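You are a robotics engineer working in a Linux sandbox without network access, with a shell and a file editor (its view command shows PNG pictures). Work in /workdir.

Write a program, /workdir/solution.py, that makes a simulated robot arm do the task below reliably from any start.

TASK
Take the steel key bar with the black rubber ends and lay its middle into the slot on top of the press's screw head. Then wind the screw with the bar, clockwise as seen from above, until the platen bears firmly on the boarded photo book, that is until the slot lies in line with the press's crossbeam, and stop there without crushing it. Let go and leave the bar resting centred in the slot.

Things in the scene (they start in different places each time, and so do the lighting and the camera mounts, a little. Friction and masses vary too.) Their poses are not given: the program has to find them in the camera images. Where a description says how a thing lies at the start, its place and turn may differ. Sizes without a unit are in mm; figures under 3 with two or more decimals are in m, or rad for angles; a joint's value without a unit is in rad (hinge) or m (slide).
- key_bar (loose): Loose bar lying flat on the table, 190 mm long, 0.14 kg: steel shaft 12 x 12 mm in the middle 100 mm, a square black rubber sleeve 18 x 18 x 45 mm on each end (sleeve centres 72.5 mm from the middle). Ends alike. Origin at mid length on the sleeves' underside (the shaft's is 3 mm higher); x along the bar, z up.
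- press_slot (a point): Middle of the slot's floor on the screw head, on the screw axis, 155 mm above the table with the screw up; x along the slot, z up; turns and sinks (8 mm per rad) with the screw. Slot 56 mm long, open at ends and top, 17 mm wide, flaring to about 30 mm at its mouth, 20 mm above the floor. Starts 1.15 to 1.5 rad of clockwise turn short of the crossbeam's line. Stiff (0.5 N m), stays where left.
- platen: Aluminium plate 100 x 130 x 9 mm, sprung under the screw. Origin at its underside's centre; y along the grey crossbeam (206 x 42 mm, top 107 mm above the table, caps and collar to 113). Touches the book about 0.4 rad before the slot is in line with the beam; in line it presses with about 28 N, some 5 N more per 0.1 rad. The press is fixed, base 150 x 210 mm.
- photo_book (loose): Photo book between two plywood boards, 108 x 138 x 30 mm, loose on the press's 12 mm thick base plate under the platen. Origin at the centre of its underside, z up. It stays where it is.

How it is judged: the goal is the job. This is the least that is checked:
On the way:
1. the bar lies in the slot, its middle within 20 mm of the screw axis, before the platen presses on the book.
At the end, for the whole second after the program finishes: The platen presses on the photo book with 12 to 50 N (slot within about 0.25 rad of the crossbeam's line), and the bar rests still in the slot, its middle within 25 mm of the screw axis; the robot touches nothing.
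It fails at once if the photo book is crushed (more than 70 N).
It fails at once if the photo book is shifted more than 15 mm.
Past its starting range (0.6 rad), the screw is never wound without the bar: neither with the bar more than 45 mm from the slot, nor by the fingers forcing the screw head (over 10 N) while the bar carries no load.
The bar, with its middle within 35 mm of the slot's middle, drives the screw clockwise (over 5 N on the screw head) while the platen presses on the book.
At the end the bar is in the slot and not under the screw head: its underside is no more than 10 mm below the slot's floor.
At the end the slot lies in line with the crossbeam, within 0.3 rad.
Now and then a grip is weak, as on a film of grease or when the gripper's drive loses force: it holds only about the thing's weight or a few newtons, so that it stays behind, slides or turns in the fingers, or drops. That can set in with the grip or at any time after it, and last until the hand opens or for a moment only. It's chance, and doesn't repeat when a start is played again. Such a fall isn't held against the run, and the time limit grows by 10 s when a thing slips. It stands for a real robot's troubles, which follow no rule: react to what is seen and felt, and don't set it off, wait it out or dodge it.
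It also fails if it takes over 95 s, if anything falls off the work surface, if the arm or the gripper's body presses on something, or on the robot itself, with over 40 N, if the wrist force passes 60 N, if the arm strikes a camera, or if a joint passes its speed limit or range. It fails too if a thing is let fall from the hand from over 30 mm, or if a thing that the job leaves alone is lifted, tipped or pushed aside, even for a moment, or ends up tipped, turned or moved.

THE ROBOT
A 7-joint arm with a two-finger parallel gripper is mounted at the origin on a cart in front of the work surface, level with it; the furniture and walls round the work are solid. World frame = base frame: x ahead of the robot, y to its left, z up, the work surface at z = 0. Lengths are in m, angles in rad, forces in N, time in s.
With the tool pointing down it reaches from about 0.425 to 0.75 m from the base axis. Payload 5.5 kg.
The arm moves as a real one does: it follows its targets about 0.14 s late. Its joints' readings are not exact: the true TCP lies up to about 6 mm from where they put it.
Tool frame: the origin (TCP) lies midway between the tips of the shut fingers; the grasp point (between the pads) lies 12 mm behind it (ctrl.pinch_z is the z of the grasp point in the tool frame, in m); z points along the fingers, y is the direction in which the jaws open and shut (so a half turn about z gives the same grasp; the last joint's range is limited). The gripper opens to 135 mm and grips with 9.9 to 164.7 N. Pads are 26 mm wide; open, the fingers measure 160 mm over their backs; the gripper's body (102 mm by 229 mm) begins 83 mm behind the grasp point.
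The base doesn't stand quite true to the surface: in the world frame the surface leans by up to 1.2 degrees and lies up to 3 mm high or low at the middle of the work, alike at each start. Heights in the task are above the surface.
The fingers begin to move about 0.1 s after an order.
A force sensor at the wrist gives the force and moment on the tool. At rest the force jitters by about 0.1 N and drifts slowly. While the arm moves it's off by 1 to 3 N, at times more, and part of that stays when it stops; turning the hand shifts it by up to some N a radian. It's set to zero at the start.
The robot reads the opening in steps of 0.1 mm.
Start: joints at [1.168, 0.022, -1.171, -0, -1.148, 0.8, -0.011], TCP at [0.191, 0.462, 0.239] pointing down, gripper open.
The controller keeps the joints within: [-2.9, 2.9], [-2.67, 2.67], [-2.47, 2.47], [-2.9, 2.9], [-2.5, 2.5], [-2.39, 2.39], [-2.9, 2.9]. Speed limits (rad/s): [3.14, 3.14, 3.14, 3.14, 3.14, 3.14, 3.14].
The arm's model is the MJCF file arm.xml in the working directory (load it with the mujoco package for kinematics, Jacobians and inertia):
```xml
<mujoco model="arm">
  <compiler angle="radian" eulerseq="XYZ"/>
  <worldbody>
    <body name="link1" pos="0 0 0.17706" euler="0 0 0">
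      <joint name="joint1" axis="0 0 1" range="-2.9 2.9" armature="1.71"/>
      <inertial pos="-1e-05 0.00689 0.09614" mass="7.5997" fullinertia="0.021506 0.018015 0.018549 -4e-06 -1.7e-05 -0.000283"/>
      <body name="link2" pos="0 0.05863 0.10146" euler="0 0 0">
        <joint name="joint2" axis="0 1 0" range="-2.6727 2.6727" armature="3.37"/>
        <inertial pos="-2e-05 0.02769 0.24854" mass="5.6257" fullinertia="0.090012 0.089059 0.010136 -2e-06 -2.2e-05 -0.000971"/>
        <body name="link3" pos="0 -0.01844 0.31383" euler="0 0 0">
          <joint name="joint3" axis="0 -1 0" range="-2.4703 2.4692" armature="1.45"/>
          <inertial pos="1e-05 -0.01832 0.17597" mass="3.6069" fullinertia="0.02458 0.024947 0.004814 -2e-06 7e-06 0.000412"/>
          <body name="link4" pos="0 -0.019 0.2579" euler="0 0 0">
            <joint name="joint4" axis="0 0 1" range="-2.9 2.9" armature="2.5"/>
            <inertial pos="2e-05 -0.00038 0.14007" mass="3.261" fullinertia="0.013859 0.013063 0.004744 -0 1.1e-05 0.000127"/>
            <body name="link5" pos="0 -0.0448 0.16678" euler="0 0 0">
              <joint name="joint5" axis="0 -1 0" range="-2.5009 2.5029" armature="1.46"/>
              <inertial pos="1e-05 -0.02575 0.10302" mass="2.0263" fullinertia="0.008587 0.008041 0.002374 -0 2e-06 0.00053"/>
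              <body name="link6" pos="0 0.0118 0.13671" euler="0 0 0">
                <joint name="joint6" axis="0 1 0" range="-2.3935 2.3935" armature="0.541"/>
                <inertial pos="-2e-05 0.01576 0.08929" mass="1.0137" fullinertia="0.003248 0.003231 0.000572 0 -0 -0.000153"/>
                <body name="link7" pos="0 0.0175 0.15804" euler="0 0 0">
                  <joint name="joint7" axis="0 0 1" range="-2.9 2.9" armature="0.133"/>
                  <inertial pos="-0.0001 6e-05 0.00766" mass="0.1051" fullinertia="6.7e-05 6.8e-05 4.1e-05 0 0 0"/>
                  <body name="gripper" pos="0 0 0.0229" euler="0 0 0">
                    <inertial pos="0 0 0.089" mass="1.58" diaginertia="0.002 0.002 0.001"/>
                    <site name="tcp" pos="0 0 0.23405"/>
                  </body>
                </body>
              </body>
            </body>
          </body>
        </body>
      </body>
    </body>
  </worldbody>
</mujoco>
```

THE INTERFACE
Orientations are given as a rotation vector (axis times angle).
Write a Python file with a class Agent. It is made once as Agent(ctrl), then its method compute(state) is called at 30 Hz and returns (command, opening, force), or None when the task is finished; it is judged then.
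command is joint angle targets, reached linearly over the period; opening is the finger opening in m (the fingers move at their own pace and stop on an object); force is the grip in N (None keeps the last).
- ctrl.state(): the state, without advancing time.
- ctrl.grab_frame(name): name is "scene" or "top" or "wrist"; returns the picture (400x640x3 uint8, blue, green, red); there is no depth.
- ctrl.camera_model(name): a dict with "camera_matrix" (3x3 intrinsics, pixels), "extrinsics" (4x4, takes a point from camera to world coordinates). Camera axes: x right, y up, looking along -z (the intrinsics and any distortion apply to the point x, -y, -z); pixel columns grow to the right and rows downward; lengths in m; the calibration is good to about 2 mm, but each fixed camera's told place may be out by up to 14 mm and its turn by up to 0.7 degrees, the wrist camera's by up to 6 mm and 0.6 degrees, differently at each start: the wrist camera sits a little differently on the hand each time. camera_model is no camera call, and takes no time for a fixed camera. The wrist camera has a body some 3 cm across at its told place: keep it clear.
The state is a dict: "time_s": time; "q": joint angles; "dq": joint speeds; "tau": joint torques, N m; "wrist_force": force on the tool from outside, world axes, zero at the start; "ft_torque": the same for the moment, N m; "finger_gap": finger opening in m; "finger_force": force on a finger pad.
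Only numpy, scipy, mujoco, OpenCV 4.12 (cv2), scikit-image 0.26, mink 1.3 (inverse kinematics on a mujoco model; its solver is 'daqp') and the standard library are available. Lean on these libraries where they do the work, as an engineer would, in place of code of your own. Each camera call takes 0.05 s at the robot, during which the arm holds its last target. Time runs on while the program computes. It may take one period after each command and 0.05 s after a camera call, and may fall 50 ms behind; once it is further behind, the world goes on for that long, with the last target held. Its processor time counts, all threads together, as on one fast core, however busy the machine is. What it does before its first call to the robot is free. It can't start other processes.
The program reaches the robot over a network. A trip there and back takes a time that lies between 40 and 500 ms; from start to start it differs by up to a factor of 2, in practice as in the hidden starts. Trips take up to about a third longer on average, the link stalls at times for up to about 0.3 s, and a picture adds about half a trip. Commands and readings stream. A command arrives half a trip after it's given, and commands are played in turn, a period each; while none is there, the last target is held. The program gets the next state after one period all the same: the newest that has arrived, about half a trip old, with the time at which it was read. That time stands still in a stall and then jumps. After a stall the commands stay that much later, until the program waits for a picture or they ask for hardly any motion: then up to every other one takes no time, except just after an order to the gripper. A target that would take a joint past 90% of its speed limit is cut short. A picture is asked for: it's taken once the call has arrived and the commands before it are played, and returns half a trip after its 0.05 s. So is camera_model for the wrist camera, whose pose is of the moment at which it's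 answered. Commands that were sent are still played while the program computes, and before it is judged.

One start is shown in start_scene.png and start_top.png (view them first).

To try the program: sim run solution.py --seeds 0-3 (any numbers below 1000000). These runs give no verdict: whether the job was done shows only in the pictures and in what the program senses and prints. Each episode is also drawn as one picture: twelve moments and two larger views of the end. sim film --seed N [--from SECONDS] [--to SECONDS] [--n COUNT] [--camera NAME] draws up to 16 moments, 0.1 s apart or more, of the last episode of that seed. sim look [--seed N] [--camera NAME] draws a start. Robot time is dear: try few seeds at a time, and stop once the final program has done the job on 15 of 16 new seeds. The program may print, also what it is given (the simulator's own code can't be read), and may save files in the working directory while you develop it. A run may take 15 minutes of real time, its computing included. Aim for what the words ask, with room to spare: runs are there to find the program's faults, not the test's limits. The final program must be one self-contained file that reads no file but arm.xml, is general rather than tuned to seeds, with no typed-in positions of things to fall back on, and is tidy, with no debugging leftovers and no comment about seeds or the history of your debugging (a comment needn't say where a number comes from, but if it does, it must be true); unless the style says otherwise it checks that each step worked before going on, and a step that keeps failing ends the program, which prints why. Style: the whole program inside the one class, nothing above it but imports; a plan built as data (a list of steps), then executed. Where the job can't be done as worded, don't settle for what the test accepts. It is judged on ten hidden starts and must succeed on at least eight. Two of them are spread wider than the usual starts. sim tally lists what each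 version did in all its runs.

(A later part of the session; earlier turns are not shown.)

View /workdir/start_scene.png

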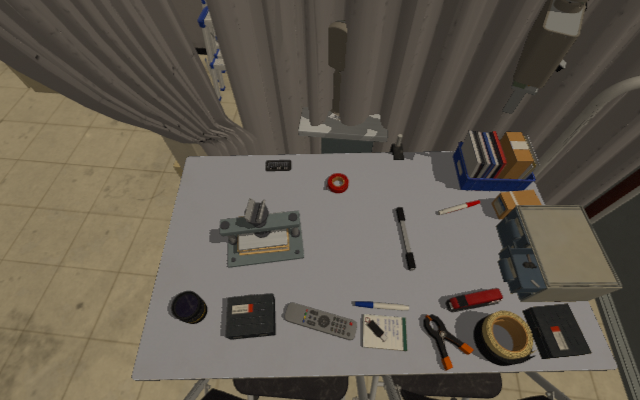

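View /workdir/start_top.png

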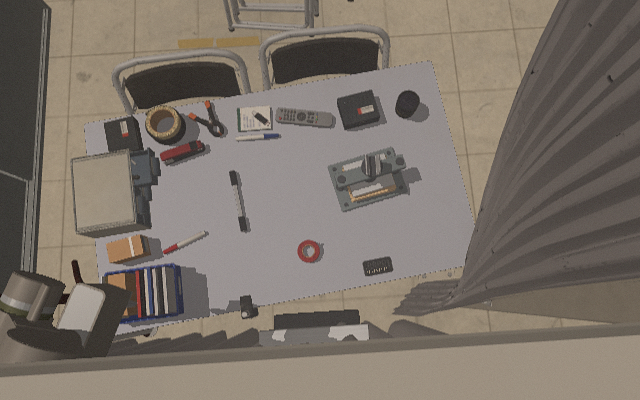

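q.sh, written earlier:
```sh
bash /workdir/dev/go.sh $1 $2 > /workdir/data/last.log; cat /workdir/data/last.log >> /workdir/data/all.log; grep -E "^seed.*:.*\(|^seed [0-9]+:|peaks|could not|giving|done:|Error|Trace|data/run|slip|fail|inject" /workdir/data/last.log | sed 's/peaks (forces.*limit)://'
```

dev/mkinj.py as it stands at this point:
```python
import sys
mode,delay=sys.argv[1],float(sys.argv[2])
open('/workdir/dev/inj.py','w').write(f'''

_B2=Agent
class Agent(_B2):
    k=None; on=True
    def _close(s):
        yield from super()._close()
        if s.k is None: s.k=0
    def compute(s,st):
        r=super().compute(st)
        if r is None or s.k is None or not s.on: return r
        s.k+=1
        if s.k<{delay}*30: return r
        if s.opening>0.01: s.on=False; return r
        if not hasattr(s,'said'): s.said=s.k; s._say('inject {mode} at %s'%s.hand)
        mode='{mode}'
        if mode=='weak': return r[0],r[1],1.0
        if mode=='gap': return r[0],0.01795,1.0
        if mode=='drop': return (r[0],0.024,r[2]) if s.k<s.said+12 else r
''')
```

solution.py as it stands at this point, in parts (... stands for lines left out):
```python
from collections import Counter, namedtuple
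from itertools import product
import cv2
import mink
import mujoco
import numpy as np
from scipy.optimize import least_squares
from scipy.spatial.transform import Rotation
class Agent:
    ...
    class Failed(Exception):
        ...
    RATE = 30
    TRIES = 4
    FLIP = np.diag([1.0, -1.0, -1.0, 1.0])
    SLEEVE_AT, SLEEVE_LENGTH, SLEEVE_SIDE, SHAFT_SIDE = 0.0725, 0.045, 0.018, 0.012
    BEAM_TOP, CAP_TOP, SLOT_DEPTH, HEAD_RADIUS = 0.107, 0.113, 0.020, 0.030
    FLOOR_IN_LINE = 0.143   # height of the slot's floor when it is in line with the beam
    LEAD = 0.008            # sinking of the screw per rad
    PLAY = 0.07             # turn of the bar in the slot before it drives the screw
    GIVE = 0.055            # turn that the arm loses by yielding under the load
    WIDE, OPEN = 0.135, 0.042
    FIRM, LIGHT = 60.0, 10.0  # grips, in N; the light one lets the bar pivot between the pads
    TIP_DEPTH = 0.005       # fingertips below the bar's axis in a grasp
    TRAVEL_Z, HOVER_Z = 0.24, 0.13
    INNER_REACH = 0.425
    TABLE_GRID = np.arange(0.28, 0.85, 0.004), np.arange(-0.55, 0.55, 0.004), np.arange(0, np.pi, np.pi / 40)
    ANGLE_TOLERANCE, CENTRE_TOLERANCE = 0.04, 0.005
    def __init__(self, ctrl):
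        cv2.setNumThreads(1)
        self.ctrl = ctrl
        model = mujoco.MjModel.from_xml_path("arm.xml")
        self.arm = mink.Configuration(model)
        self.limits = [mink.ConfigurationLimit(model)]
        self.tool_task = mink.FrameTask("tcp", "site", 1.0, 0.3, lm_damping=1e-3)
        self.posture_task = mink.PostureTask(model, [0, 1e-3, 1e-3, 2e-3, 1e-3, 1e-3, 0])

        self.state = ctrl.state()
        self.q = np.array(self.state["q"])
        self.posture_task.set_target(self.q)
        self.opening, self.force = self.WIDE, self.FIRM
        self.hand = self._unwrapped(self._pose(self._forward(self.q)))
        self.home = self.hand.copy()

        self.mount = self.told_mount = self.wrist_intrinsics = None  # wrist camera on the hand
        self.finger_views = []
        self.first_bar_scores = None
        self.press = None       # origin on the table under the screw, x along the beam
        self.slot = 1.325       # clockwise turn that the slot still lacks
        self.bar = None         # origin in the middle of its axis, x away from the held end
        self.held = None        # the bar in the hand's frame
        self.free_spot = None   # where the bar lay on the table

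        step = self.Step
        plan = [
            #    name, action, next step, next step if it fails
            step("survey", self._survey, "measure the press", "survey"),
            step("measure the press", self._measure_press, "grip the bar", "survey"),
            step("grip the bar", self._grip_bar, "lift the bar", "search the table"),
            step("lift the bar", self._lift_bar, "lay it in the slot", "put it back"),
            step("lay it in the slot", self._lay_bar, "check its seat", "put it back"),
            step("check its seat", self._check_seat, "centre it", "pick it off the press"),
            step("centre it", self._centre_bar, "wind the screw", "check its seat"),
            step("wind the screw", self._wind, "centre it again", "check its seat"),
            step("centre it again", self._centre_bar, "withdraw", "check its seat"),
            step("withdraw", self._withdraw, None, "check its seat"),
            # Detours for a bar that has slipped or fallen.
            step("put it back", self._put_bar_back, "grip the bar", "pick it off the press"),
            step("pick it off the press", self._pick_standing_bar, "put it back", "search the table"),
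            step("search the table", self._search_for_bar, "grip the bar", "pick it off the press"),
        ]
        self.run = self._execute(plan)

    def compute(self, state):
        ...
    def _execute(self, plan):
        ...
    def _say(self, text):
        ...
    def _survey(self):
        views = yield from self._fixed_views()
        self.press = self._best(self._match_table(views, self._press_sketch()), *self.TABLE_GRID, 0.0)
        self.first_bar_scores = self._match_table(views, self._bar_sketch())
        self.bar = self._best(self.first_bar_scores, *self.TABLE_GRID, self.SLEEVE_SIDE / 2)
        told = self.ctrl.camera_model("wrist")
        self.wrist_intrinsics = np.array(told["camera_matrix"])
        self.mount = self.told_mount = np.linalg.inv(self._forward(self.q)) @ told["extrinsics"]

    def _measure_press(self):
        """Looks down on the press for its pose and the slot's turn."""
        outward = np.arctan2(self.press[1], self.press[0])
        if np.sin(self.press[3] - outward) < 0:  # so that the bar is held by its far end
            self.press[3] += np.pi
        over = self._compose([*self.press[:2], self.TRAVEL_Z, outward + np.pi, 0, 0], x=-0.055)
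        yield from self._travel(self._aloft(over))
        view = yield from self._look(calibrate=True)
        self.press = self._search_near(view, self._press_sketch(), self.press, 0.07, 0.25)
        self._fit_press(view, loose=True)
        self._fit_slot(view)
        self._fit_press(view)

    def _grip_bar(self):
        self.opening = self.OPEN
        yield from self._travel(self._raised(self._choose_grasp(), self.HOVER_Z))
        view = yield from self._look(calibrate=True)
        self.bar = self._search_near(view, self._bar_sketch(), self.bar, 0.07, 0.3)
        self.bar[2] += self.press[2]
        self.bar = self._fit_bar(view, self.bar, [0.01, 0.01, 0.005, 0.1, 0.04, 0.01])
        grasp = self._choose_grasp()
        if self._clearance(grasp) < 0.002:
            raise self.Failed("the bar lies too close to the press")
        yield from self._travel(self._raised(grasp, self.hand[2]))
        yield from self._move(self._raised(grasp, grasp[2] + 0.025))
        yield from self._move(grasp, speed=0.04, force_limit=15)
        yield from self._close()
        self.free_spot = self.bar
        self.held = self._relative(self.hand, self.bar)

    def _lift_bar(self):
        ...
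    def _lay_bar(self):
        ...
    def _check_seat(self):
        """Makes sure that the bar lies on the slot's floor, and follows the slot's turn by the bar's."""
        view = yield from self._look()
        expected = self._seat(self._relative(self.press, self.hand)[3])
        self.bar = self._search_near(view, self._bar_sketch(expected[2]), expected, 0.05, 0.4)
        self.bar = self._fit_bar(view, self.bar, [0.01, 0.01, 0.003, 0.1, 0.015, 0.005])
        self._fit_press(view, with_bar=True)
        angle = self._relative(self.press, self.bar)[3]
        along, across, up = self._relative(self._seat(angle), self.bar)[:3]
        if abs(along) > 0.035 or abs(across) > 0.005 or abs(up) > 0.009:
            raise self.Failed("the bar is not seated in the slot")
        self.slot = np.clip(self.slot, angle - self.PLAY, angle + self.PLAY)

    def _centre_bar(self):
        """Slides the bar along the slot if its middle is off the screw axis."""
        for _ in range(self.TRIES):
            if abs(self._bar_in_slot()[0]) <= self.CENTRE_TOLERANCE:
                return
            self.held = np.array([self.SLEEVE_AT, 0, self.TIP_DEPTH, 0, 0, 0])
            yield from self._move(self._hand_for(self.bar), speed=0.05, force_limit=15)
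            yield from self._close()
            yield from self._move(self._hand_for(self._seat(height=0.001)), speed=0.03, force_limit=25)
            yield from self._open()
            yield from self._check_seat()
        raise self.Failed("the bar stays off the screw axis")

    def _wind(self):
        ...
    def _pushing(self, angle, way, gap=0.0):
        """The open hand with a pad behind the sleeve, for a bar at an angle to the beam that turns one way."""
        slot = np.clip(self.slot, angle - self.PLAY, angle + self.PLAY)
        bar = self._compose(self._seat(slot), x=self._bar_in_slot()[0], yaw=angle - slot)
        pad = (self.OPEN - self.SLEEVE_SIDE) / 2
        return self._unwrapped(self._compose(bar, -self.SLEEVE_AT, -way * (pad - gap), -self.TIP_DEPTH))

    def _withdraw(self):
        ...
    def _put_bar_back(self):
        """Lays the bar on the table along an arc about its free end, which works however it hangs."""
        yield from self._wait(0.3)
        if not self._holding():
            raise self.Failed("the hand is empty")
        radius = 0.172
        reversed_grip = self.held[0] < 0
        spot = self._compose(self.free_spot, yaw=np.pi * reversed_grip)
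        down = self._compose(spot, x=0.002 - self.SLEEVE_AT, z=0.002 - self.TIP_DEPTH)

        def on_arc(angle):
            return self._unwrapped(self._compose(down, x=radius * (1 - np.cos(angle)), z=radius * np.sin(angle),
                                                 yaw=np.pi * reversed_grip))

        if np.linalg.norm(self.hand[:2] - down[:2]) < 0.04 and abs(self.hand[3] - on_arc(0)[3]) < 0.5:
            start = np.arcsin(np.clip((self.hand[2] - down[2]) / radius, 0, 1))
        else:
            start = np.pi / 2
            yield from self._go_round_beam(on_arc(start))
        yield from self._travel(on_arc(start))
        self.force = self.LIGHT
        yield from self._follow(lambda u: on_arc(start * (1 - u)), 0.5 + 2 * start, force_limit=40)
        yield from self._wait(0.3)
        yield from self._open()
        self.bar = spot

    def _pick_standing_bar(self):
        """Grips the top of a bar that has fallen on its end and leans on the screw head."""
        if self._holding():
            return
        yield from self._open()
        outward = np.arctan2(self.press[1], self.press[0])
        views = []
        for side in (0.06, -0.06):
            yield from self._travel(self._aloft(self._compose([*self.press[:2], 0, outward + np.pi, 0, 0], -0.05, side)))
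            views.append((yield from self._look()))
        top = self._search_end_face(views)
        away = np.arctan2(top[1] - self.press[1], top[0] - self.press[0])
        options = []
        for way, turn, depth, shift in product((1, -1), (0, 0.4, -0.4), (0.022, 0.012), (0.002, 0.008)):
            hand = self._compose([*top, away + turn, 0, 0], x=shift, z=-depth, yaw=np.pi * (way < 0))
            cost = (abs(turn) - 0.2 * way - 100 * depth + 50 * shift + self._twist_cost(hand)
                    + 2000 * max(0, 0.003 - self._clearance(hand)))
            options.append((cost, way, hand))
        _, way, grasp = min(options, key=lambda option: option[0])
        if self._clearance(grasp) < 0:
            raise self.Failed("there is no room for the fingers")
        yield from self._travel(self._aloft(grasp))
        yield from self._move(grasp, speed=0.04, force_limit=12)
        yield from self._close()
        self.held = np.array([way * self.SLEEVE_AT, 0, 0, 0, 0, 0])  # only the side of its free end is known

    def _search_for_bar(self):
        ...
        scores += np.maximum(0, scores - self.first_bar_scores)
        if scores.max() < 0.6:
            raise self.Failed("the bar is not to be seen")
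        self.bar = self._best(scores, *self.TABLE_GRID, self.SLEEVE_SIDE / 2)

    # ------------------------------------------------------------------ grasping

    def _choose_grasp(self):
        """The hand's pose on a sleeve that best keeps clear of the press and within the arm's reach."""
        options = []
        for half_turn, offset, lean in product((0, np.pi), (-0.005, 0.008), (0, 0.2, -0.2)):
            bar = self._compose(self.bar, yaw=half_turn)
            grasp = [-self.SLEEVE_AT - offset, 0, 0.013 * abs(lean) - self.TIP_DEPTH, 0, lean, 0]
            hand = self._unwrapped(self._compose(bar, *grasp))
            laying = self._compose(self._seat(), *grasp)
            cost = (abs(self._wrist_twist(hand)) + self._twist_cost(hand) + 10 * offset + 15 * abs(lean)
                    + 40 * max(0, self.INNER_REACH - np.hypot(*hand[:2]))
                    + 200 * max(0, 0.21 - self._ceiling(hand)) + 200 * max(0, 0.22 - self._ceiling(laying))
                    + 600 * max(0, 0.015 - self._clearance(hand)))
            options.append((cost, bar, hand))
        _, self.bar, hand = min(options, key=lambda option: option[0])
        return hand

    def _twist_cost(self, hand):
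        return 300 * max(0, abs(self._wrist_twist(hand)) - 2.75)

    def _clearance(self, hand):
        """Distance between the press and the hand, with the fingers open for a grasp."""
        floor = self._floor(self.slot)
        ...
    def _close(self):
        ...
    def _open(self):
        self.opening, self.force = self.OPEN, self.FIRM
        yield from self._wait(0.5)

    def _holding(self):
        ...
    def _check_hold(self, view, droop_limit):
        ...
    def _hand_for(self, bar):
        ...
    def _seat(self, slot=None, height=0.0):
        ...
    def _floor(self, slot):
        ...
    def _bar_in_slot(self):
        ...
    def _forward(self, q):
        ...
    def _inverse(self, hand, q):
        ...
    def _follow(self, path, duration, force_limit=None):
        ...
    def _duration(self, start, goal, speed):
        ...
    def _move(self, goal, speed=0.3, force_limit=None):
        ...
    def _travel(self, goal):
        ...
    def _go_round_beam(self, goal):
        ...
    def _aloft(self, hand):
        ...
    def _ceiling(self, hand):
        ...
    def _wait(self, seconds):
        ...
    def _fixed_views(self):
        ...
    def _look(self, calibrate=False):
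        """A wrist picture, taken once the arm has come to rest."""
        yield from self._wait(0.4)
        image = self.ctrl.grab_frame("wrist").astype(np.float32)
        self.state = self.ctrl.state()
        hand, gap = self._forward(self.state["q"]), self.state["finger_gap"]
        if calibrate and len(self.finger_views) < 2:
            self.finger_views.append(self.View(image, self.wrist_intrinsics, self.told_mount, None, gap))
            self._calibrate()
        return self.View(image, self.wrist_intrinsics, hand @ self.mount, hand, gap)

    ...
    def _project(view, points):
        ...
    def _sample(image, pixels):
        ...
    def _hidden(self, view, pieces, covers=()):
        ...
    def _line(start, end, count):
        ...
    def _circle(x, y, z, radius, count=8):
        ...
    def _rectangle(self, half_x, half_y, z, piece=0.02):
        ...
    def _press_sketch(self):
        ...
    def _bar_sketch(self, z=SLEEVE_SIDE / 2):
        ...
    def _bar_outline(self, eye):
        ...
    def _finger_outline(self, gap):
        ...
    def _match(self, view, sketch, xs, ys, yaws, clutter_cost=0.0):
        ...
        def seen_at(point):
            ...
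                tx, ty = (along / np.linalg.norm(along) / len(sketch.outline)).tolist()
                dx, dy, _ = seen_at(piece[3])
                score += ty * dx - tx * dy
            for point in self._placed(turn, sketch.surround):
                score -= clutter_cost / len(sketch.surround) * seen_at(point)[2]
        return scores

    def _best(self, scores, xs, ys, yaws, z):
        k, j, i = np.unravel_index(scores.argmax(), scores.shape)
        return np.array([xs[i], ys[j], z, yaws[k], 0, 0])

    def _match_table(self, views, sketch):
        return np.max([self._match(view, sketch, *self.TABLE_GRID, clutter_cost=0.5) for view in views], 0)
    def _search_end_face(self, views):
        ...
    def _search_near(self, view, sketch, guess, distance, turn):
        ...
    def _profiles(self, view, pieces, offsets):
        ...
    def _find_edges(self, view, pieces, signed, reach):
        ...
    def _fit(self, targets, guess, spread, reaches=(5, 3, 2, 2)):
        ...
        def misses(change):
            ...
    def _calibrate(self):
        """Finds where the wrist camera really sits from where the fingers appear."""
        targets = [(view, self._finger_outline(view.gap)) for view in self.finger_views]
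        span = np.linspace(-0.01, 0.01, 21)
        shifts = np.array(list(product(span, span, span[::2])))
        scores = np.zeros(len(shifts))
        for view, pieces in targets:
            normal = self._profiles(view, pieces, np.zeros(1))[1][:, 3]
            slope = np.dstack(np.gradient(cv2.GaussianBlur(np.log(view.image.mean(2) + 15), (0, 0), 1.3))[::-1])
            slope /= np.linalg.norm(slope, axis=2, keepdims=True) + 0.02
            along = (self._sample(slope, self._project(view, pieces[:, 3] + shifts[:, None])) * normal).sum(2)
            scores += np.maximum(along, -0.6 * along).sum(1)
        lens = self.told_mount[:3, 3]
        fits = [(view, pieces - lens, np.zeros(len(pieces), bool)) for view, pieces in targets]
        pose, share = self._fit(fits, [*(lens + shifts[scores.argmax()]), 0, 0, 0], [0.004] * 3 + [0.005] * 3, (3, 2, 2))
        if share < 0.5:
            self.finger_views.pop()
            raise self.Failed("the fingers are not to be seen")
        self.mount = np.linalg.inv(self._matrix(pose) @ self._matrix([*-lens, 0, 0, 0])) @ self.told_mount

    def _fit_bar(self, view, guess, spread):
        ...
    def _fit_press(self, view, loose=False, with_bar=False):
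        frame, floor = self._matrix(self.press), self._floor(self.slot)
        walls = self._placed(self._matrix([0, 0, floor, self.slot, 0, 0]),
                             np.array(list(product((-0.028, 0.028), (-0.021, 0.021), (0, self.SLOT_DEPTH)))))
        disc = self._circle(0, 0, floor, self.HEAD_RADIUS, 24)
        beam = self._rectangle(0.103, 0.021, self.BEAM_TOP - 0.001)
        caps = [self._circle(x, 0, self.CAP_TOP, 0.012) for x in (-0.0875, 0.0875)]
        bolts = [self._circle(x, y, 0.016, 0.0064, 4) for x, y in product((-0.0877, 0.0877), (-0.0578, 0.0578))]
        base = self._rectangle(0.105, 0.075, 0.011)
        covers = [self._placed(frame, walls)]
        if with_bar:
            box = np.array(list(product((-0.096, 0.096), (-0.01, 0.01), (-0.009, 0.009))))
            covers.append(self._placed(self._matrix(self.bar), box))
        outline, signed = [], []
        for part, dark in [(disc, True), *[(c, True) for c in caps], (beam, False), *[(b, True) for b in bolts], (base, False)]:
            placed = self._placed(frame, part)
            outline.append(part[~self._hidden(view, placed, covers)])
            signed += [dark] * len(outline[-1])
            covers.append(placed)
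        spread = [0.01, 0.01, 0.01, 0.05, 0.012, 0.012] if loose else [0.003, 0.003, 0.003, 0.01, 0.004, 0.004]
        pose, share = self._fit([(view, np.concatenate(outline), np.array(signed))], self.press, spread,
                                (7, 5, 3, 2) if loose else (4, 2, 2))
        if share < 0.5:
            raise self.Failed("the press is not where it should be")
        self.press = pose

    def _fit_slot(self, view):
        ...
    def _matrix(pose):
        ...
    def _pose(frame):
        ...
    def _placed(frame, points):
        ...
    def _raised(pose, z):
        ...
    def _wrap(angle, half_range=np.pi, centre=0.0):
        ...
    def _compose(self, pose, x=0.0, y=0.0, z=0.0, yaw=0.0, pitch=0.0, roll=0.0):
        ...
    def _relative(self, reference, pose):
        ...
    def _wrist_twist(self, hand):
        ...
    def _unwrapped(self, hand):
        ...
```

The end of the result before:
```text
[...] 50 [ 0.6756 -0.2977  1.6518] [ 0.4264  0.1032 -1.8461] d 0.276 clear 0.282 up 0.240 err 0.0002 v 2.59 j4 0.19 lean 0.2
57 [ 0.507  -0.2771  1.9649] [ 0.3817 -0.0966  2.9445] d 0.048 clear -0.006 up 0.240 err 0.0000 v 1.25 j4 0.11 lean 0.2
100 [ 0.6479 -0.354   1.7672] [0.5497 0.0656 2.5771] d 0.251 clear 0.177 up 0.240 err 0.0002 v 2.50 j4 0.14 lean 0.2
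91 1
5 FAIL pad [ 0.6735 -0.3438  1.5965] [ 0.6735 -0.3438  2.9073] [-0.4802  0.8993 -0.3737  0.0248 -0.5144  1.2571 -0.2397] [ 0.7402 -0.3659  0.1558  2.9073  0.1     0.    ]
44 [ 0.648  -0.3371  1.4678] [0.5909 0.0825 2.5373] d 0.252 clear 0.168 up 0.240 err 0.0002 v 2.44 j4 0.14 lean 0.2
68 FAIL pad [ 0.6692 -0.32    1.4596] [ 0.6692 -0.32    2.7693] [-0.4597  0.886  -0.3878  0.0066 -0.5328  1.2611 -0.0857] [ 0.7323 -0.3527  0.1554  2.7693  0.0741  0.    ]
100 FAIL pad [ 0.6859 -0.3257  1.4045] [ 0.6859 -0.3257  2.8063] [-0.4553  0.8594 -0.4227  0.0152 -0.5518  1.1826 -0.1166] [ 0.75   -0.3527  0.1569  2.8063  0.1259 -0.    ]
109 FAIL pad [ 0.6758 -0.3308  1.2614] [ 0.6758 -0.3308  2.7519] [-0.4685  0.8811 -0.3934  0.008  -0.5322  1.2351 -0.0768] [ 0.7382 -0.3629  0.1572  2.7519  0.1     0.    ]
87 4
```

```bash
cd /workdir; python - <<'E'
s=open('solution.py').read()
def rep(a,b,new):
    global s
    i=s.index(a); j=s.index(b,i); s=s[:i]+new+s[j:]
def sub(a,b):
    global s
    assert a in s,a; s=s.replace(a,b)
rep('            step("put it back"','        ]\n','''            step("put it back", self._put_bar_back, "grip the bar", "look in the slot"),
            step("look in the slot", self._look_in_slot, "centre it", "pick it off the press"),
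            step("pick it off the press", self._pick_standing_bar, "put it back", "search the table"),
            step("search the table", self._search_for_bar, "grip the bar", "look in the slot"),
''')
sub('    def _pick_standing_bar','''    def _look_in_slot(self):
        if self._holding():
            raise self.Failed("the bar is still in the hand")
        yield from self._open()
        yield from self._travel(self._aloft(self._on_sleeve(self._seat(), self.lean)))
        yield from self._check_seat()

    def _pick_standing_bar''')
sub('''the slot's turn by the bar's."""
''','''the slot's turn by the bar's."""
        yield from self._open()
''')
sub('''        self.opening, self.force = self.OPEN, self.FIRM
        yield from self._wait(0.5)''','''        if self.opening != self.OPEN:
            self.opening, self.force = self.OPEN, self.FIRM
            yield from self._wait(0.5)''')
rep('            self.held = np.array([self.SLEEVE_AT, 0','        raise self.Failed("the bar stays','''            yield from self._move(self._on_sleeve(self.bar, self.lean, outward=0.005), speed=0.05, force_limit=15)
            yield from self._close()
            self.held = self._relative(self.hand, self.bar)
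            yield from self._move(self._hand_for(self._seat(height=0.001)), speed=0.03, force_limit=25)
            yield from self._check_seat()
''')
sub('''        raise self.Failed("the bar stays off''','''        if abs(self._bar_in_slot()[0]) > self.CENTRE_TOLERANCE:
            raise self.Failed("the bar stays off''')
sub("return self._unwrapped(self._compose(bar, -self.SLEEVE_AT, -way * (pad - gap), -self.TIP_DEPTH))","return self._on_sleeve(bar, self.lean, aside=-way * (pad - gap))")
rep("    def _choose_grasp","    def _twist_cost",'''    def _on_sleeve(self, bar, lean, outward=0.0, aside=0.0):
        """The hand's pose astride the bar's rear sleeve, leaning towards the bar's middle."""
        height = 0.013 * abs(lean) - self.TIP_DEPTH
        return self._unwrapped(self._compose(bar, -self.SLEEVE_AT - outward, aside, height, pitch=lean))

    def _choose_grasp(self):
        """The grasp that best keeps clear of the press and within reach, on the table and at the slot."""
        options = []
        for half_turn, outward, lean in product((0, np.pi), (-0.005, 0.008), (0, 0.2, -0.2)):
            bar = self._compose(self.bar, yaw=half_turn)
            hand, laying = (self._on_sleeve(pose, lean, outward) for pose in (bar, self._seat()))
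            cost = (abs(self._wrist_twist(hand)) + self._twist_cost(hand) + 10 * outward + 15 * abs(lean)
                    + 40 * max(0, self.INNER_REACH - np.hypot(*hand[:2]))
                    + 200 * max(0, 0.21 - self._ceiling(hand)) + 200 * max(0, 0.22 - self._ceiling(laying))
                    + 600 * max(0, 0.015 - self._clearance(hand)))
            options.append((cost, bar, lean, hand))
        _, self.bar, self.lean, hand = min(options, key=lambda option: option[0])
        return hand

''')
sub("        self.free_spot = None ","        self.lean = 0.0         # the hand's lean in its grasp\n        self.free_spot = None ")
sub('''        told = self.ctrl.camera_model("wrist")
        self.wrist_intrinsics = np.array(told["camera_matrix"])
        self.mount = self.told_mount = np.linalg.inv(self._forward(self.q)) @ told["extrinsics"]
''','')
sub('''        self.mount = self.told_mount = self.wrist_intrinsics = None  # wrist camera on the hand
''','''        told = ctrl.camera_model("wrist")
        self.wrist_intrinsics = np.array(told["camera_matrix"])
        self.told_mount = np.linalg.inv(self._forward(self.q)) @ told["extrinsics"]
        self.mount = self.told_mount  # the wrist camera in the hand's frame
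''')
sub('''        if calibrate and len(self.finger_views) < 2:
            self.finger_views.append(self.View(image, self.wrist_intrinsics, self.told_mount, None, gap))
''','''        if calibrate:
            self.finger_views[1:] = [self.View(image, self.wrist_intrinsics, self.told_mount, None, gap)]
''')
sub('''        if share < 0.5:
            self.finger_views.pop()
            raise self.Failed("the fingers are not to be seen")
        self.mount = ''','''        if share >= 0.5:
            self.mount = ''')
sub('''        view = yield from self._look(calibrate=True)
        self.bar =''','''        view = yield from self._look(calibrate=True)
        if self.mount is self.told_mount:
            raise self.Failed("the wrist camera cannot make out the fingers")
        self.bar =''')
sub("        spot = self._compose(self.free_spot, yaw=np.pi * reversed_grip)","        spot = self._compose(self.free_spot * [1, 1, 1, 1, 0, 0], yaw=np.pi * reversed_grip)")
sub("down = self._compose(spot, x=0.002 - self.SLEEVE_AT, z=0.002 - self.TIP_DEPTH)","down = self._compose(spot, x=0.002 - self.SLEEVE_AT, z=0.002 - self.TIP_DEPTH)")
sub("yaw=np.pi * reversed_grip))\n\n        if np","yaw=np.pi * reversed_grip, pitch=self.lean))\n\n        if np")
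sub("        self.held = np.array([way *","        self.lean = 0.0\n        self.held = np.array([way *")
open('solution.py','w').write(s)
E
python dev/sweep.py 1 | sed 's/^/ /' | tail -5; sed -n 1,400p solution.py
```

```text
 87 0
from collections import Counter, namedtuple
from itertools import product

import cv2
import mink
import mujoco
import numpy as np
from scipy.optimize import least_squares
from scipy.spatial.transform import Rotation


class Agent:
    """Lays the key bar into the slot of the press and winds the screw down with it.

    The fixed cameras find both things roughly. The wrist camera, calibrated against the
    fingers it sees, measures them by fitting their outlines. The bar is carried by a sleeve
    with the camera over its middle, let go in the slot and pushed round by one pad, so that
    the hand never binds it against the slot.

    Poses are arrays (x, y, z, yaw, pitch, roll); lengths are in m, angles in rad. The hand's
    frame here is the tool frame turned over: origin at the TCP, x towards the wrist camera,
    z up the fingers.
    """

    class Failed(Exception):
        """A step did not do what it should."""

    Step = namedtuple("Step", "name action then otherwise")
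    Sketch = namedtuple("Sketch", "outline surround z")
    View = namedtuple("View", "image intrinsics camera hand gap")

    RATE = 30
    TRIES = 4
    FLIP = np.diag([1.0, -1.0, -1.0, 1.0])

    SLEEVE_AT, SLEEVE_LENGTH, SLEEVE_SIDE, SHAFT_SIDE = 0.0725, 0.045, 0.018, 0.012
    BEAM_TOP, CAP_TOP, SLOT_DEPTH, HEAD_RADIUS = 0.107, 0.113, 0.020, 0.030
    FLOOR_IN_LINE = 0.143   # height of the slot's floor when it is in line with the beam
    LEAD = 0.008            # sinking of the screw per rad
    PLAY = 0.07             # turn of the bar in the slot before it drives the screw
    GIVE = 0.055            # turn that the arm loses by yielding under the load

    WIDE, OPEN = 0.135, 0.042
    FIRM, LIGHT = 60.0, 10.0  # grips, in N; the light one lets the bar pivot between the pads
    TIP_DEPTH = 0.005       # fingertips below the bar's axis in a grasp
    TRAVEL_Z, HOVER_Z = 0.24, 0.13
    INNER_REACH = 0.425
    TABLE_GRID = np.arange(0.28, 0.85, 0.004), np.arange(-0.55, 0.55, 0.004), np.arange(0, np.pi, np.pi / 40)
    ANGLE_TOLERANCE, CENTRE_TOLERANCE = 0.04, 0.005

    def __init__(self, ctrl):
        cv2.setNumThreads(1)
        self.ctrl = ctrl
        model = mujoco.MjModel.from_xml_path("arm.xml")
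        self.arm = mink.Configuration(model)
        self.limits = [mink.ConfigurationLimit(model)]
        self.tool_task = mink.FrameTask("tcp", "site", 1.0, 0.3, lm_damping=1e-3)
        self.posture_task = mink.PostureTask(model, [0, 1e-3, 1e-3, 2e-3, 1e-3, 1e-3, 0])

        self.state = ctrl.state()
        self.q = np.array(self.state["q"])
        self.posture_task.set_target(self.q)
        self.opening, self.force = self.WIDE, self.FIRM
        self.hand = self._unwrapped(self._pose(self._forward(self.q)))
        self.home = self.hand.copy()

        told = ctrl.camera_model("wrist")
        self.wrist_intrinsics = np.array(told["camera_matrix"])
        self.told_mount = np.linalg.inv(self._forward(self.q)) @ told["extrinsics"]
        self.mount = self.told_mount  # the wrist camera in the hand's frame
        self.finger_views = []
        self.first_bar_scores = None
        self.press = None       # origin on the table under the screw, x along the beam
        self.slot = 1.325       # clockwise turn that the slot still lacks
        self.bar = None         # origin in the middle of its axis, x away from the held end
        self.held = None        # the bar in the hand's frame
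        self.lean = 0.0         # the hand's lean in its grasp
        self.free_spot = None   # where the bar lay on the table

        step = self.Step
        plan = [
            #    name, action, next step, next step if it fails
            step("survey", self._survey, "measure the press", "survey"),
            step("measure the press", self._measure_press, "grip the bar", "survey"),
            step("grip the bar", self._grip_bar, "lift the bar", "search the table"),
            step("lift the bar", self._lift_bar, "lay it in the slot", "put it back"),
            step("lay it in the slot", self._lay_bar, "check its seat", "put it back"),
            step("check its seat", self._check_seat, "centre it", "pick it off the press"),
            step("centre it", self._centre_bar, "wind the screw", "check its seat"),
            step("wind the screw", self._wind, "centre it again", "check its seat"),
            step("centre it again", self._centre_bar, "withdraw", "check its seat"),
            step("withdraw", self._withdraw, None, "check its seat"),
            # Detours for a bar that has slipped or fallen.
            step("put it back", self._put_bar_back, "grip the bar", "look in the slot"),
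            step("look in the slot", self._look_in_slot, "centre it", "pick it off the press"),
            step("pick it off the press", self._pick_standing_bar, "put it back", "search the table"),
            step("search the table", self._search_for_bar, "grip the bar", "look in the slot"),
        ]
        self.run = self._execute(plan)

    def compute(self, state):
        self.state = state
        try:
            next(self.run)
        except StopIteration:
            return None
        return self.q, self.opening, self.force

    def _execute(self, plan):
        """Runs the plan's steps, which yield once per control period."""
        steps = {step.name: step for step in plan}
        failures = Counter()
        name = plan[0].name
        while name:
            try:
                yield from steps[name].action()
                name = steps[name].then
            except self.Failed as reason:
                self._say(f"could not {name}: {reason}")
                failures[name] += 1
                if failures[name] >= self.TRIES:
                    self._say(f"giving up after {self.TRIES} tries")
                    return
                name = steps[name].otherwise
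        self._say(f"done: slot {self.slot:+.3f} rad from the beam's line, "
                  f"bar {1000 * self._bar_in_slot()[0]:+.1f} mm from the screw axis")

    def _say(self, text):
        print(f"[{self.state['time_s']:5.1f} s] {text}")

    # ------------------------------------------------------------------ steps

    def _survey(self):
        views = yield from self._fixed_views()
        self.press = self._best(self._match_table(views, self._press_sketch()), *self.TABLE_GRID, 0.0)
        self.first_bar_scores = self._match_table(views, self._bar_sketch())
        self.bar = self._best(self.first_bar_scores, *self.TABLE_GRID, self.SLEEVE_SIDE / 2)

    def _measure_press(self):
        """Looks down on the press for its pose and the slot's turn."""
        outward = np.arctan2(self.press[1], self.press[0])
        if np.sin(self.press[3] - outward) < 0:  # so that the bar is held by its far end
            self.press[3] += np.pi
        over = self._compose([*self.press[:2], self.TRAVEL_Z, outward + np.pi, 0, 0], x=-0.055)
        yield from self._travel(self._aloft(over))
        view = yield from self._look(calibrate=True)
        self.press = self._search_near(view, self._press_sketch(), self.press, 0.07, 0.25)
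        self._fit_press(view, loose=True)
        self._fit_slot(view)
        self._fit_press(view)

    def _grip_bar(self):
        self.opening = self.OPEN
        yield from self._travel(self._raised(self._choose_grasp(), self.HOVER_Z))
        view = yield from self._look(calibrate=True)
        if self.mount is self.told_mount:
            raise self.Failed("the wrist camera cannot make out the fingers")
        self.bar = self._search_near(view, self._bar_sketch(), self.bar, 0.07, 0.3)
        self.bar[2] += self.press[2]
        self.bar = self._fit_bar(view, self.bar, [0.01, 0.01, 0.005, 0.1, 0.04, 0.01])
        grasp = self._choose_grasp()
        if self._clearance(grasp) < 0.002:
            raise self.Failed("the bar lies too close to the press")
        yield from self._travel(self._raised(grasp, self.hand[2]))
        yield from self._move(self._raised(grasp, grasp[2] + 0.025))
        yield from self._move(grasp, speed=0.04, force_limit=15)
        yield from self._close()
        self.free_spot = self.bar
        self.held = self._relative(self.hand, self.bar)

    def _lift_bar(self):
        yield from self._move(self._raised(self.hand, self.hand[2] + 0.025))
        self._check_hold((yield from self._look()), 0.08)

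    def _lay_bar(self):
        yield from self._travel(self._aloft(self._hand_for(self._seat())))
        view = yield from self._look()
        droop = self._check_hold(view, 0.25)
        self._fit_press(view, with_bar=True)
        seated = self._hand_for(self._seat(height=0.001))
        yield from self._move(self._raised(seated, seated[2] + self.SLOT_DEPTH + 0.006))
        if droop > 0.05:
            self.force = self.LIGHT
        yield from self._move(seated, speed=0.025, force_limit=20)
        view = yield from self._look()
        if self._holding():
            self._check_hold(view, 0.25)
        yield from self._open()

    def _check_seat(self):
        """Makes sure that the bar lies on the slot's floor, and follows the slot's turn by the bar's."""
        yield from self._open()
        view = yield from self._look()
        expected = self._seat(self._relative(self.press, self.hand)[3])
        self.bar = self._search_near(view, self._bar_sketch(expected[2]), expected, 0.05, 0.4)
        self.bar = self._fit_bar(view, self.bar, [0.01, 0.01, 0.003, 0.1, 0.015, 0.005])
        self._fit_press(view, with_bar=True)
        angle = self._relative(self.press, self.bar)[3]
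        along, across, up = self._relative(self._seat(angle), self.bar)[:3]
        if abs(along) > 0.035 or abs(across) > 0.005 or abs(up) > 0.009:
            raise self.Failed("the bar is not seated in the slot")
        self.slot = np.clip(self.slot, angle - self.PLAY, angle + self.PLAY)

    def _centre_bar(self):
        """Slides the bar along the slot if its middle is off the screw axis."""
        for _ in range(self.TRIES):
            if abs(self._bar_in_slot()[0]) <= self.CENTRE_TOLERANCE:
                return
            yield from self._move(self._on_sleeve(self.bar, self.lean, outward=0.005), speed=0.05, force_limit=15)
            yield from self._close()
            self.held = self._relative(self.hand, self.bar)
            yield from self._move(self._hand_for(self._seat(height=0.001)), speed=0.03, force_limit=25)
            yield from self._check_seat()
        if abs(self._bar_in_slot()[0]) > self.CENTRE_TOLERANCE:
            raise self.Failed("the bar stays off the screw axis")

    def _wind(self):
        """Pushes the sleeve round with one pad until the slot is in line with the beam."""
        extra = self.GIVE
        for _ in range(self.TRIES):
            if abs(self.slot) <= self.ANGLE_TOLERANCE:
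                return
            way = -np.sign(self.slot)
            start, end = self.slot + self._bar_in_slot()[3], way * (self.PLAY + extra)
            yield from self._move(self._pushing(start, way, 0.003), speed=0.05, force_limit=15)
            yield from self._move(self._pushing(start, way), speed=0.02, force_limit=25)
            yield from self._follow(lambda u: self._pushing(start + u * (end - start), way),
                                    0.8 + abs(end - start) / 0.35, force_limit=35)
            yield from self._wait(0.2)
            yield from self._move(self._pushing(end, way, 0.012), speed=0.04)
            yield from self._check_seat()
            extra = np.clip(extra - way * self.slot, 0.0, 0.15)
        if abs(self.slot) > self.ANGLE_TOLERANCE:
            raise self.Failed(f"the slot stays {self.slot:+.2f} rad from the beam's line")

    def _pushing(self, angle, way, gap=0.0):
        """The open hand with a pad behind the sleeve, for a bar at an angle to the beam that turns one way."""
        slot = np.clip(self.slot, angle - self.PLAY, angle + self.PLAY)
        bar = self._compose(self._seat(slot), x=self._bar_in_slot()[0], yaw=angle - slot)
        pad = (self.OPEN - self.SLEEVE_SIDE) / 2
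        return self._on_sleeve(bar, self.lean, aside=-way * (pad - gap))

    def _withdraw(self):
        yield from self._move(self._raised(self.hand, self.hand[2] + 0.05), speed=0.08)
        yield from self._check_seat()

    def _put_bar_back(self):
        """Lays the bar on the table along an arc about its free end, which works however it hangs."""
        yield from self._wait(0.3)
        if not self._holding():
            raise self.Failed("the hand is empty")
        radius = 0.172
        reversed_grip = self.held[0] < 0
        spot = self._compose(self.free_spot * [1, 1, 1, 1, 0, 0], yaw=np.pi * reversed_grip)
        down = self._compose(spot, x=0.002 - self.SLEEVE_AT, z=0.002 - self.TIP_DEPTH)

        def on_arc(angle):
            return self._unwrapped(self._compose(down, x=radius * (1 - np.cos(angle)), z=radius * np.sin(angle),
                                                 yaw=np.pi * reversed_grip, pitch=self.lean))

        if np.linalg.norm(self.hand[:2] - down[:2]) < 0.04 and abs(self.hand[3] - on_arc(0)[3]) < 0.5:
            start = np.arcsin(np.clip((self.hand[2] - down[2]) / radius, 0, 1))
        else:
            start = np.pi / 2
            yield from self._go_round_beam(on_arc(start))
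        yield from self._travel(on_arc(start))
        self.force = self.LIGHT
        yield from self._follow(lambda u: on_arc(start * (1 - u)), 0.5 + 2 * start, force_limit=40)
        yield from self._wait(0.3)
        yield from self._open()
        self.bar = spot

    def _look_in_slot(self):
        if self._holding():
            raise self.Failed("the bar is still in the hand")
        yield from self._open()
        yield from self._travel(self._aloft(self._on_sleeve(self._seat(), self.lean)))
        yield from self._check_seat()

    def _pick_standing_bar(self):
        """Grips the top of a bar that has fallen on its end and leans on the screw head."""
        if self._holding():
            return
        yield from self._open()
        outward = np.arctan2(self.press[1], self.press[0])
        views = []
        for side in (0.06, -0.06):
            yield from self._travel(self._aloft(self._compose([*self.press[:2], 0, outward + np.pi, 0, 0], -0.05, side)))
            views.append((yield from self._look()))
        top = self._search_end_face(views)
        away = np.arctan2(top[1] - self.press[1], top[0] - self.press[0])
        options = []
        for way, turn, depth, shift in product((1, -1), (0, 0.4, -0.4), (0.022, 0.012), (0.002, 0.008)):
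            hand = self._compose([*top, away + turn, 0, 0], x=shift, z=-depth, yaw=np.pi * (way < 0))
            cost = (abs(turn) - 0.2 * way - 100 * depth + 50 * shift + self._twist_cost(hand)
                    + 2000 * max(0, 0.003 - self._clearance(hand)))
            options.append((cost, way, hand))
        _, way, grasp = min(options, key=lambda option: option[0])
        if self._clearance(grasp) < 0:
            raise self.Failed("there is no room for the fingers")
        yield from self._travel(self._aloft(grasp))
        yield from self._move(grasp, speed=0.04, force_limit=12)
        yield from self._close()
        self.lean = 0.0
        self.held = np.array([way * self.SLEEVE_AT, 0, 0, 0, 0, 0])  # only the side of its free end is known

    def _search_for_bar(self):
        """Finds the bar on the table again, favouring what has changed since the survey."""
        yield from self._open()
        scores = self._match_table((yield from self._fixed_views()), self._bar_sketch())
        scores += np.maximum(0, scores - self.first_bar_scores)
        if scores.max() < 0.6:
            raise self.Failed("the bar is not to be seen")
        self.bar = self._best(scores, *self.TABLE_GRID, self.SLEEVE_SIDE / 2)

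    # ------------------------------------------------------------------ grasping

    def _on_sleeve(self, bar, lean, outward=0.0, aside=0.0):
        """The hand's pose astride the bar's rear sleeve, leaning towards the bar's middle."""
        height = 0.013 * abs(lean) - self.TIP_DEPTH
        return self._unwrapped(self._compose(bar, -self.SLEEVE_AT - outward, aside, height, pitch=lean))

    def _choose_grasp(self):
        """The grasp that best keeps clear of the press and within reach, on the table and at the slot."""
        options = []
        for half_turn, outward, lean in product((0, np.pi), (-0.005, 0.008), (0, 0.2, -0.2)):
            bar = self._compose(self.bar, yaw=half_turn)
            hand, laying = (self._on_sleeve(pose, lean, outward) for pose in (bar, self._seat()))
            cost = (abs(self._wrist_twist(hand)) + self._twist_cost(hand) + 10 * outward + 15 * abs(lean)
                    + 40 * max(0, self.INNER_REACH - np.hypot(*hand[:2]))
                    + 200 * max(0, 0.21 - self._ceiling(hand)) + 200 * max(0, 0.22 - self._ceiling(laying))
                    + 600 * max(0, 0.015 - self._clearance(hand)))
            options.append((cost, bar, lean, hand))
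        _, self.bar, self.lean, hand = min(options, key=lambda option: option[0])
        return hand

    def _twist_cost(self, hand):
        return 300 * max(0, abs(self._wrist_twist(hand)) - 2.75)

    def _clearance(self, hand):
        """Distance between the press and the hand, with the fingers open for a grasp."""
        floor = self._floor(self.slot)
        walls = self._placed(self._matrix([0, 0, floor + self.SLOT_DEPTH, self.slot, 0, 0]), self._rectangle(0.028, 0.021, 0))
        press = np.concatenate([self._rectangle(0.105, 0.075, 0.012), self._rectangle(0.069, 0.054, 0.06),
                                self._rectangle(0.103, 0.021, 0.085), self._rectangle(0.103, 0.021, self.CAP_TOP),
                                self._circle(0, 0, floor, self.HEAD_RADIUS), walls])
        points = self._placed(np.linalg.inv(self._matrix(hand)) @ self._matrix(self.press), press)
        boxes = [((0, 0, 0.035), (0.013, self.OPEN / 2 + 0.015, 0.035)),
                 ((0, 0, 0.085), (0.020, self.OPEN / 2 + 0.060, 0.015)),
                 ((0, 0, 0.165), (0.051, 0.115, 0.070)),
                 (self.mount[:3, 3], (0.02, 0.02, 0.02))]
        gaps = [np.abs(points - centre) - half for centre, half in boxes]
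        return min((np.linalg.norm(np.maximum(g, 0), axis=-1) + np.minimum(g.max(-1), 0)).min() for g in gaps)

    def _close(self):
        self.opening, self.force = 0.0, self.FIRM
        for _ in range(3 * self.RATE):
            yield
            if self.state["finger_gap"] < self.SLEEVE_SIDE + 0.003:
                break
        yield from self._wait(0.2)
        if abs(self.state["finger_gap"] - self.SLEEVE_SIDE) > 0.004:
            raise self.Failed(f"the fingers stopped at {1000 * self.state['finger_gap']:.0f} mm")

    def _open(self):
        if self.opening != self.OPEN:
            self.opening, self.force = self.OPEN, self.FIRM
            yield from self._wait(0.5)

    def _holding(self):
        return self.opening == 0 and self.state["finger_gap"] > self.SHAFT_SIDE / 2

    def _check_hold(self, view, droop_limit):
        """Measures how the bar sits in the hand, and returns how far it has swung down."""
        if not self._holding():
            raise self.Failed("the bar has dropped")
        hand = self._pose(view.hand)
        self.bar = self._fit_bar(view, self._compose(hand, *self.held), [0.004, 0.001, 0.001, 0.02, 0.1, 0.005])
        seen = self._relative(hand, self.bar)
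        droop = seen[4] - self.held[4]
        if abs(droop) > droop_limit:
            raise self.Failed("the bar has turned in the fingers")
        self.held[[0, 1, 3]] = seen[[0, 1, 3]]
        return droop

    def _hand_for(self, bar):
        """The hand's pose that brings the held bar to the given pose."""
        return self._unwrapped(self._pose(self._matrix(bar) @ np.linalg.inv(self._matrix(self.held))))

    def _seat(self, slot=None, height=0.0):
        """The bar's pose when centred in the slot, or the given height above that."""
        slot = self.slot if slot is None else slot
        return self._compose(self.press, z=self._floor(slot) + self.SHAFT_SIDE / 2 + height, yaw=slot)

    def _floor(self, slot):
        return self.FLOOR_IN_LINE + self.LEAD * slot

    def _bar_in_slot(self):
        return self._relative(self._seat(), self.bar)
```

```bash
cd /workdir; sed -i 's/# clockwise turn that the slot still lacks/# clockwise turn that the slot lacks; until measured, the middle of its range/' solution.py
cat >> dev/mkinj.py <<'E'
open('/workdir/dev/inj.py','a').write("        if mode=='moment': return (r[0],0.018,1.0) if s.k<s.said+14 else r\n")
E
python - <<'E'
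t=open('/workdir/dev/tail.py').read()
t=t.replace("    def _best(","""    def _fixed_views(s):
        v=yield from super()._fixed_views()
        if s.press is None: _pk.dump([(x.image.astype(np.uint8),*x[1:]) for x in v],open('data/fixed_%d.pkl'%(abs(v[0].camera[0,3])*1e9%100000),'wb'))
        return v
    def _best(""")
open('/workdir/dev/tail.py','w').write(t)
E
for x in "0.2 22" "-0.2 23"; do set -- $x; cat > dev/inj.py <<E

_B2=Agent
class Agent(_B2):
    def _choose_grasp(s):
        super()._choose_grasp(); s.lean=$1; return s._on_sleeve(s.bar,s.lean,-.005)
E
bash dev/q.sh $2 dev/inj.py; grep -E "droop|seat \[" data/last.log; done
for x in "gap 0 24" "moment 2.2 25" "drop 3.3 16" "drop 3.3 21"; do set -- $x; python dev/mkinj.py $1 $2; bash dev/q.sh $3 dev/inj.py; done
```

```text
seed 22: ran (57.77 s, 1.77 s of it while the program computed)
   {'wrist_N': 8.8, 'joint_speed': 0.37}
    [ 46.3 s] could not centre it again: the bar stays off the screw axis
    [ 56.1 s] done: slot -0.023 rad from the beam's line, bar -1.7 mm from the screw axis
    data/run_38595.pkl
       held [ 0.0657  0.0004  0.016   0.0041 -0.1899 -0.0005] droop 0.010
       held [ 0.0657  0.0003  0.0159  0.0041 -0.1896  0.0008] droop 0.010
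       held [ 0.0658  0.0003  0.0159  0.0048 -0.1907  0.0005] droop 0.009
    [ 22.5 s] seat [-0.0005  0.0009  0.0004  0.0088 -0.002  -0.0106] slot 1.333 stripes 1.333
    [ 29.8 s] seat [-0.0049  0.0004 -0.0001 -0.07    0.0149 -0.0003] slot 0.049 stripes 0.049
    [ 33.3 s] seat [-0.0053  0.0003  0.0007 -0.07    0.0068  0.0007] slot -0.023 stripes -0.023
    [ 36.6 s] seat [-0.006  -0.0005  0.0006 -0.0048  0.006  -0.0009] slot -0.023 stripes -0.023
    [ 39.8 s] seat [-0.0112 -0.0004  0.0009 -0.0004  0.0046 -0.0004] slot -0.023 stripes -0.023
    [ 43.1 s] seat [-0.0074  0.0013  0.0005  0.0036  0.0048 -0.0001] slot -0.023 stripes -0.023
    [ 46.3 s] seat [-0.0094 -0.0011 -0.0001 -0.0033  0.0099 -0.0014] slot -0.023 stripes -0.023
    [ 47.6 s] seat [-0.0094 -0.0011  0.0003 -0.0024  0.0071 -0.0013] slot -0.023 stripes -0.023
    [ 50.9 s] seat [-0.0105 -0.0003  0.0008 -0.0019 -0.0075 -0.0015] slot -0.023 stripes -0.023
    [ 54.2 s] seat [-0.0021 -0.0014  0.     -0.0019  0.0115 -0.0009] slot -0.023 stripes -0.023
    [ 56.1 s] seat [-0.0017 -0.0014  0.0004 -0.0014  0.0093  0.0007] slot -0.023 stripes -0.023
seed 23: ran (57.12 s, 1.98 s of it while the program computed)
   {'wrist_N': 8.48, 'joint_speed': 0.59}
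    [ 12.6 s] could not lift the bar: the bar has dropped
    [ 12.8 s] could not put it back: the hand is empty
    [ 16.7 s] could not look in the slot: the bar is not where it should be
    [ 25.5 s] could not pick it off the press: the fingers stopped at 0 mm
    [ 55.5 s] done: slot +0.021 rad from the beam's line, bar -2.4 mm from the screw axis
    data/run_27576.pkl
    [ 16.7 s] seat [-0.0475  0.0192 -0.0006 -0.2799 -0.0107 -0.0124] slot 1.477 stripes 1.477
       held [ 0.0684  0.0002 -0.0123 -0.0054  0.2552 -0.0006] droop 0.055
       held [ 0.0681  0.0003 -0.0128 -0.0034  0.2263 -0.0001] droop 0.026
       held [ 0.0684 -0.0002 -0.0118  0.0027  0.204   0.0011] droop 0.004
    [ 46.3 s] seat [-0.0009  0.0017  0.0015  0.0102  0.0055 -0.0135] slot 1.477 stripes 1.477
    [ 53.8 s] seat [-0.0015  0.      0.0006 -0.07    0.0156  0.0038] slot 0.021 stripes 0.013
    [ 55.5 s] seat [-0.0024  0.0001  0.0013 -0.0678 -0.0094  0.0049] slot 0.021 stripes 0.013
seed 24: ran (45.55 s, 1.35 s of it while the program computed)
   {'wrist_N': 9.31, 'joint_speed': 0.43}
    [ 11.4 s] inject gap at [ 0.5187  0.124   0.0018  2.3039 -0.0163 -0.0001]
    [ 12.7 s] could not lift the bar: the bar has turned in the fingers
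    [ 20.5 s] could not lift the bar: the bar has turned in the fingers
    [ 44.0 s] done: slot +0.001 rad from the beam's line, bar +0.8 mm from the screw axis
    data/run_40841.pkl
seed 25: ran (54.87 s, 2.02 s of it while the program computed)
   {'wrist_N': 9.05, 'joint_speed': 0.49}
    [ 14.9 s] inject moment at [ 0.5797  0.0892  0.24    2.329   0.0061 -0.0008]
    [ 17.1 s] could not lay it in the slot: the bar has dropped
    [ 17.4 s] could not put it back: the hand is empty
    [ 19.3 s] could not look in the slot: the bar is not where it should be
    [ 23.0 s] could not pick it off the press: no bar stands there
    [ 53.3 s] done: slot +0.003 rad from the beam's line, bar -0.5 mm from the screw axis
    data/run_93204.pkl
seed 16: ran (69.39 s, 1.84 s of it while the program computed)
   {'wrist_N': 25.28, 'joint_speed': 0.6}
    [ 16.5 s] inject drop at [ 0.6261 -0.1958  0.24    2.9325  0.0084  0.0114]
    [ 21.9 s] could not check its seat: the bar is not where it should be
    [ 67.7 s] done: slot +0.013 rad from the beam's line, bar -1.9 mm from the screw axis
    data/run_3082.pkl
seed 21: ran (49.24 s, 2.05 s of it while the program computed)
   {'wrist_N': 9.46, 'joint_speed': 0.35}
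    [ 12.4 s] could not lift the bar: the bar has dropped
    [ 12.7 s] could not put it back: the hand is empty
    [ 16.5 s] could not look in the slot: the bar is not seated in the slot
    [ 20.0 s] could not pick it off the press: no bar stands there
    [ 47.7 s] done: slot +0.009 rad from the beam's line, bar -0.4 mm from the screw axis
    data/run_47659.pkl
```

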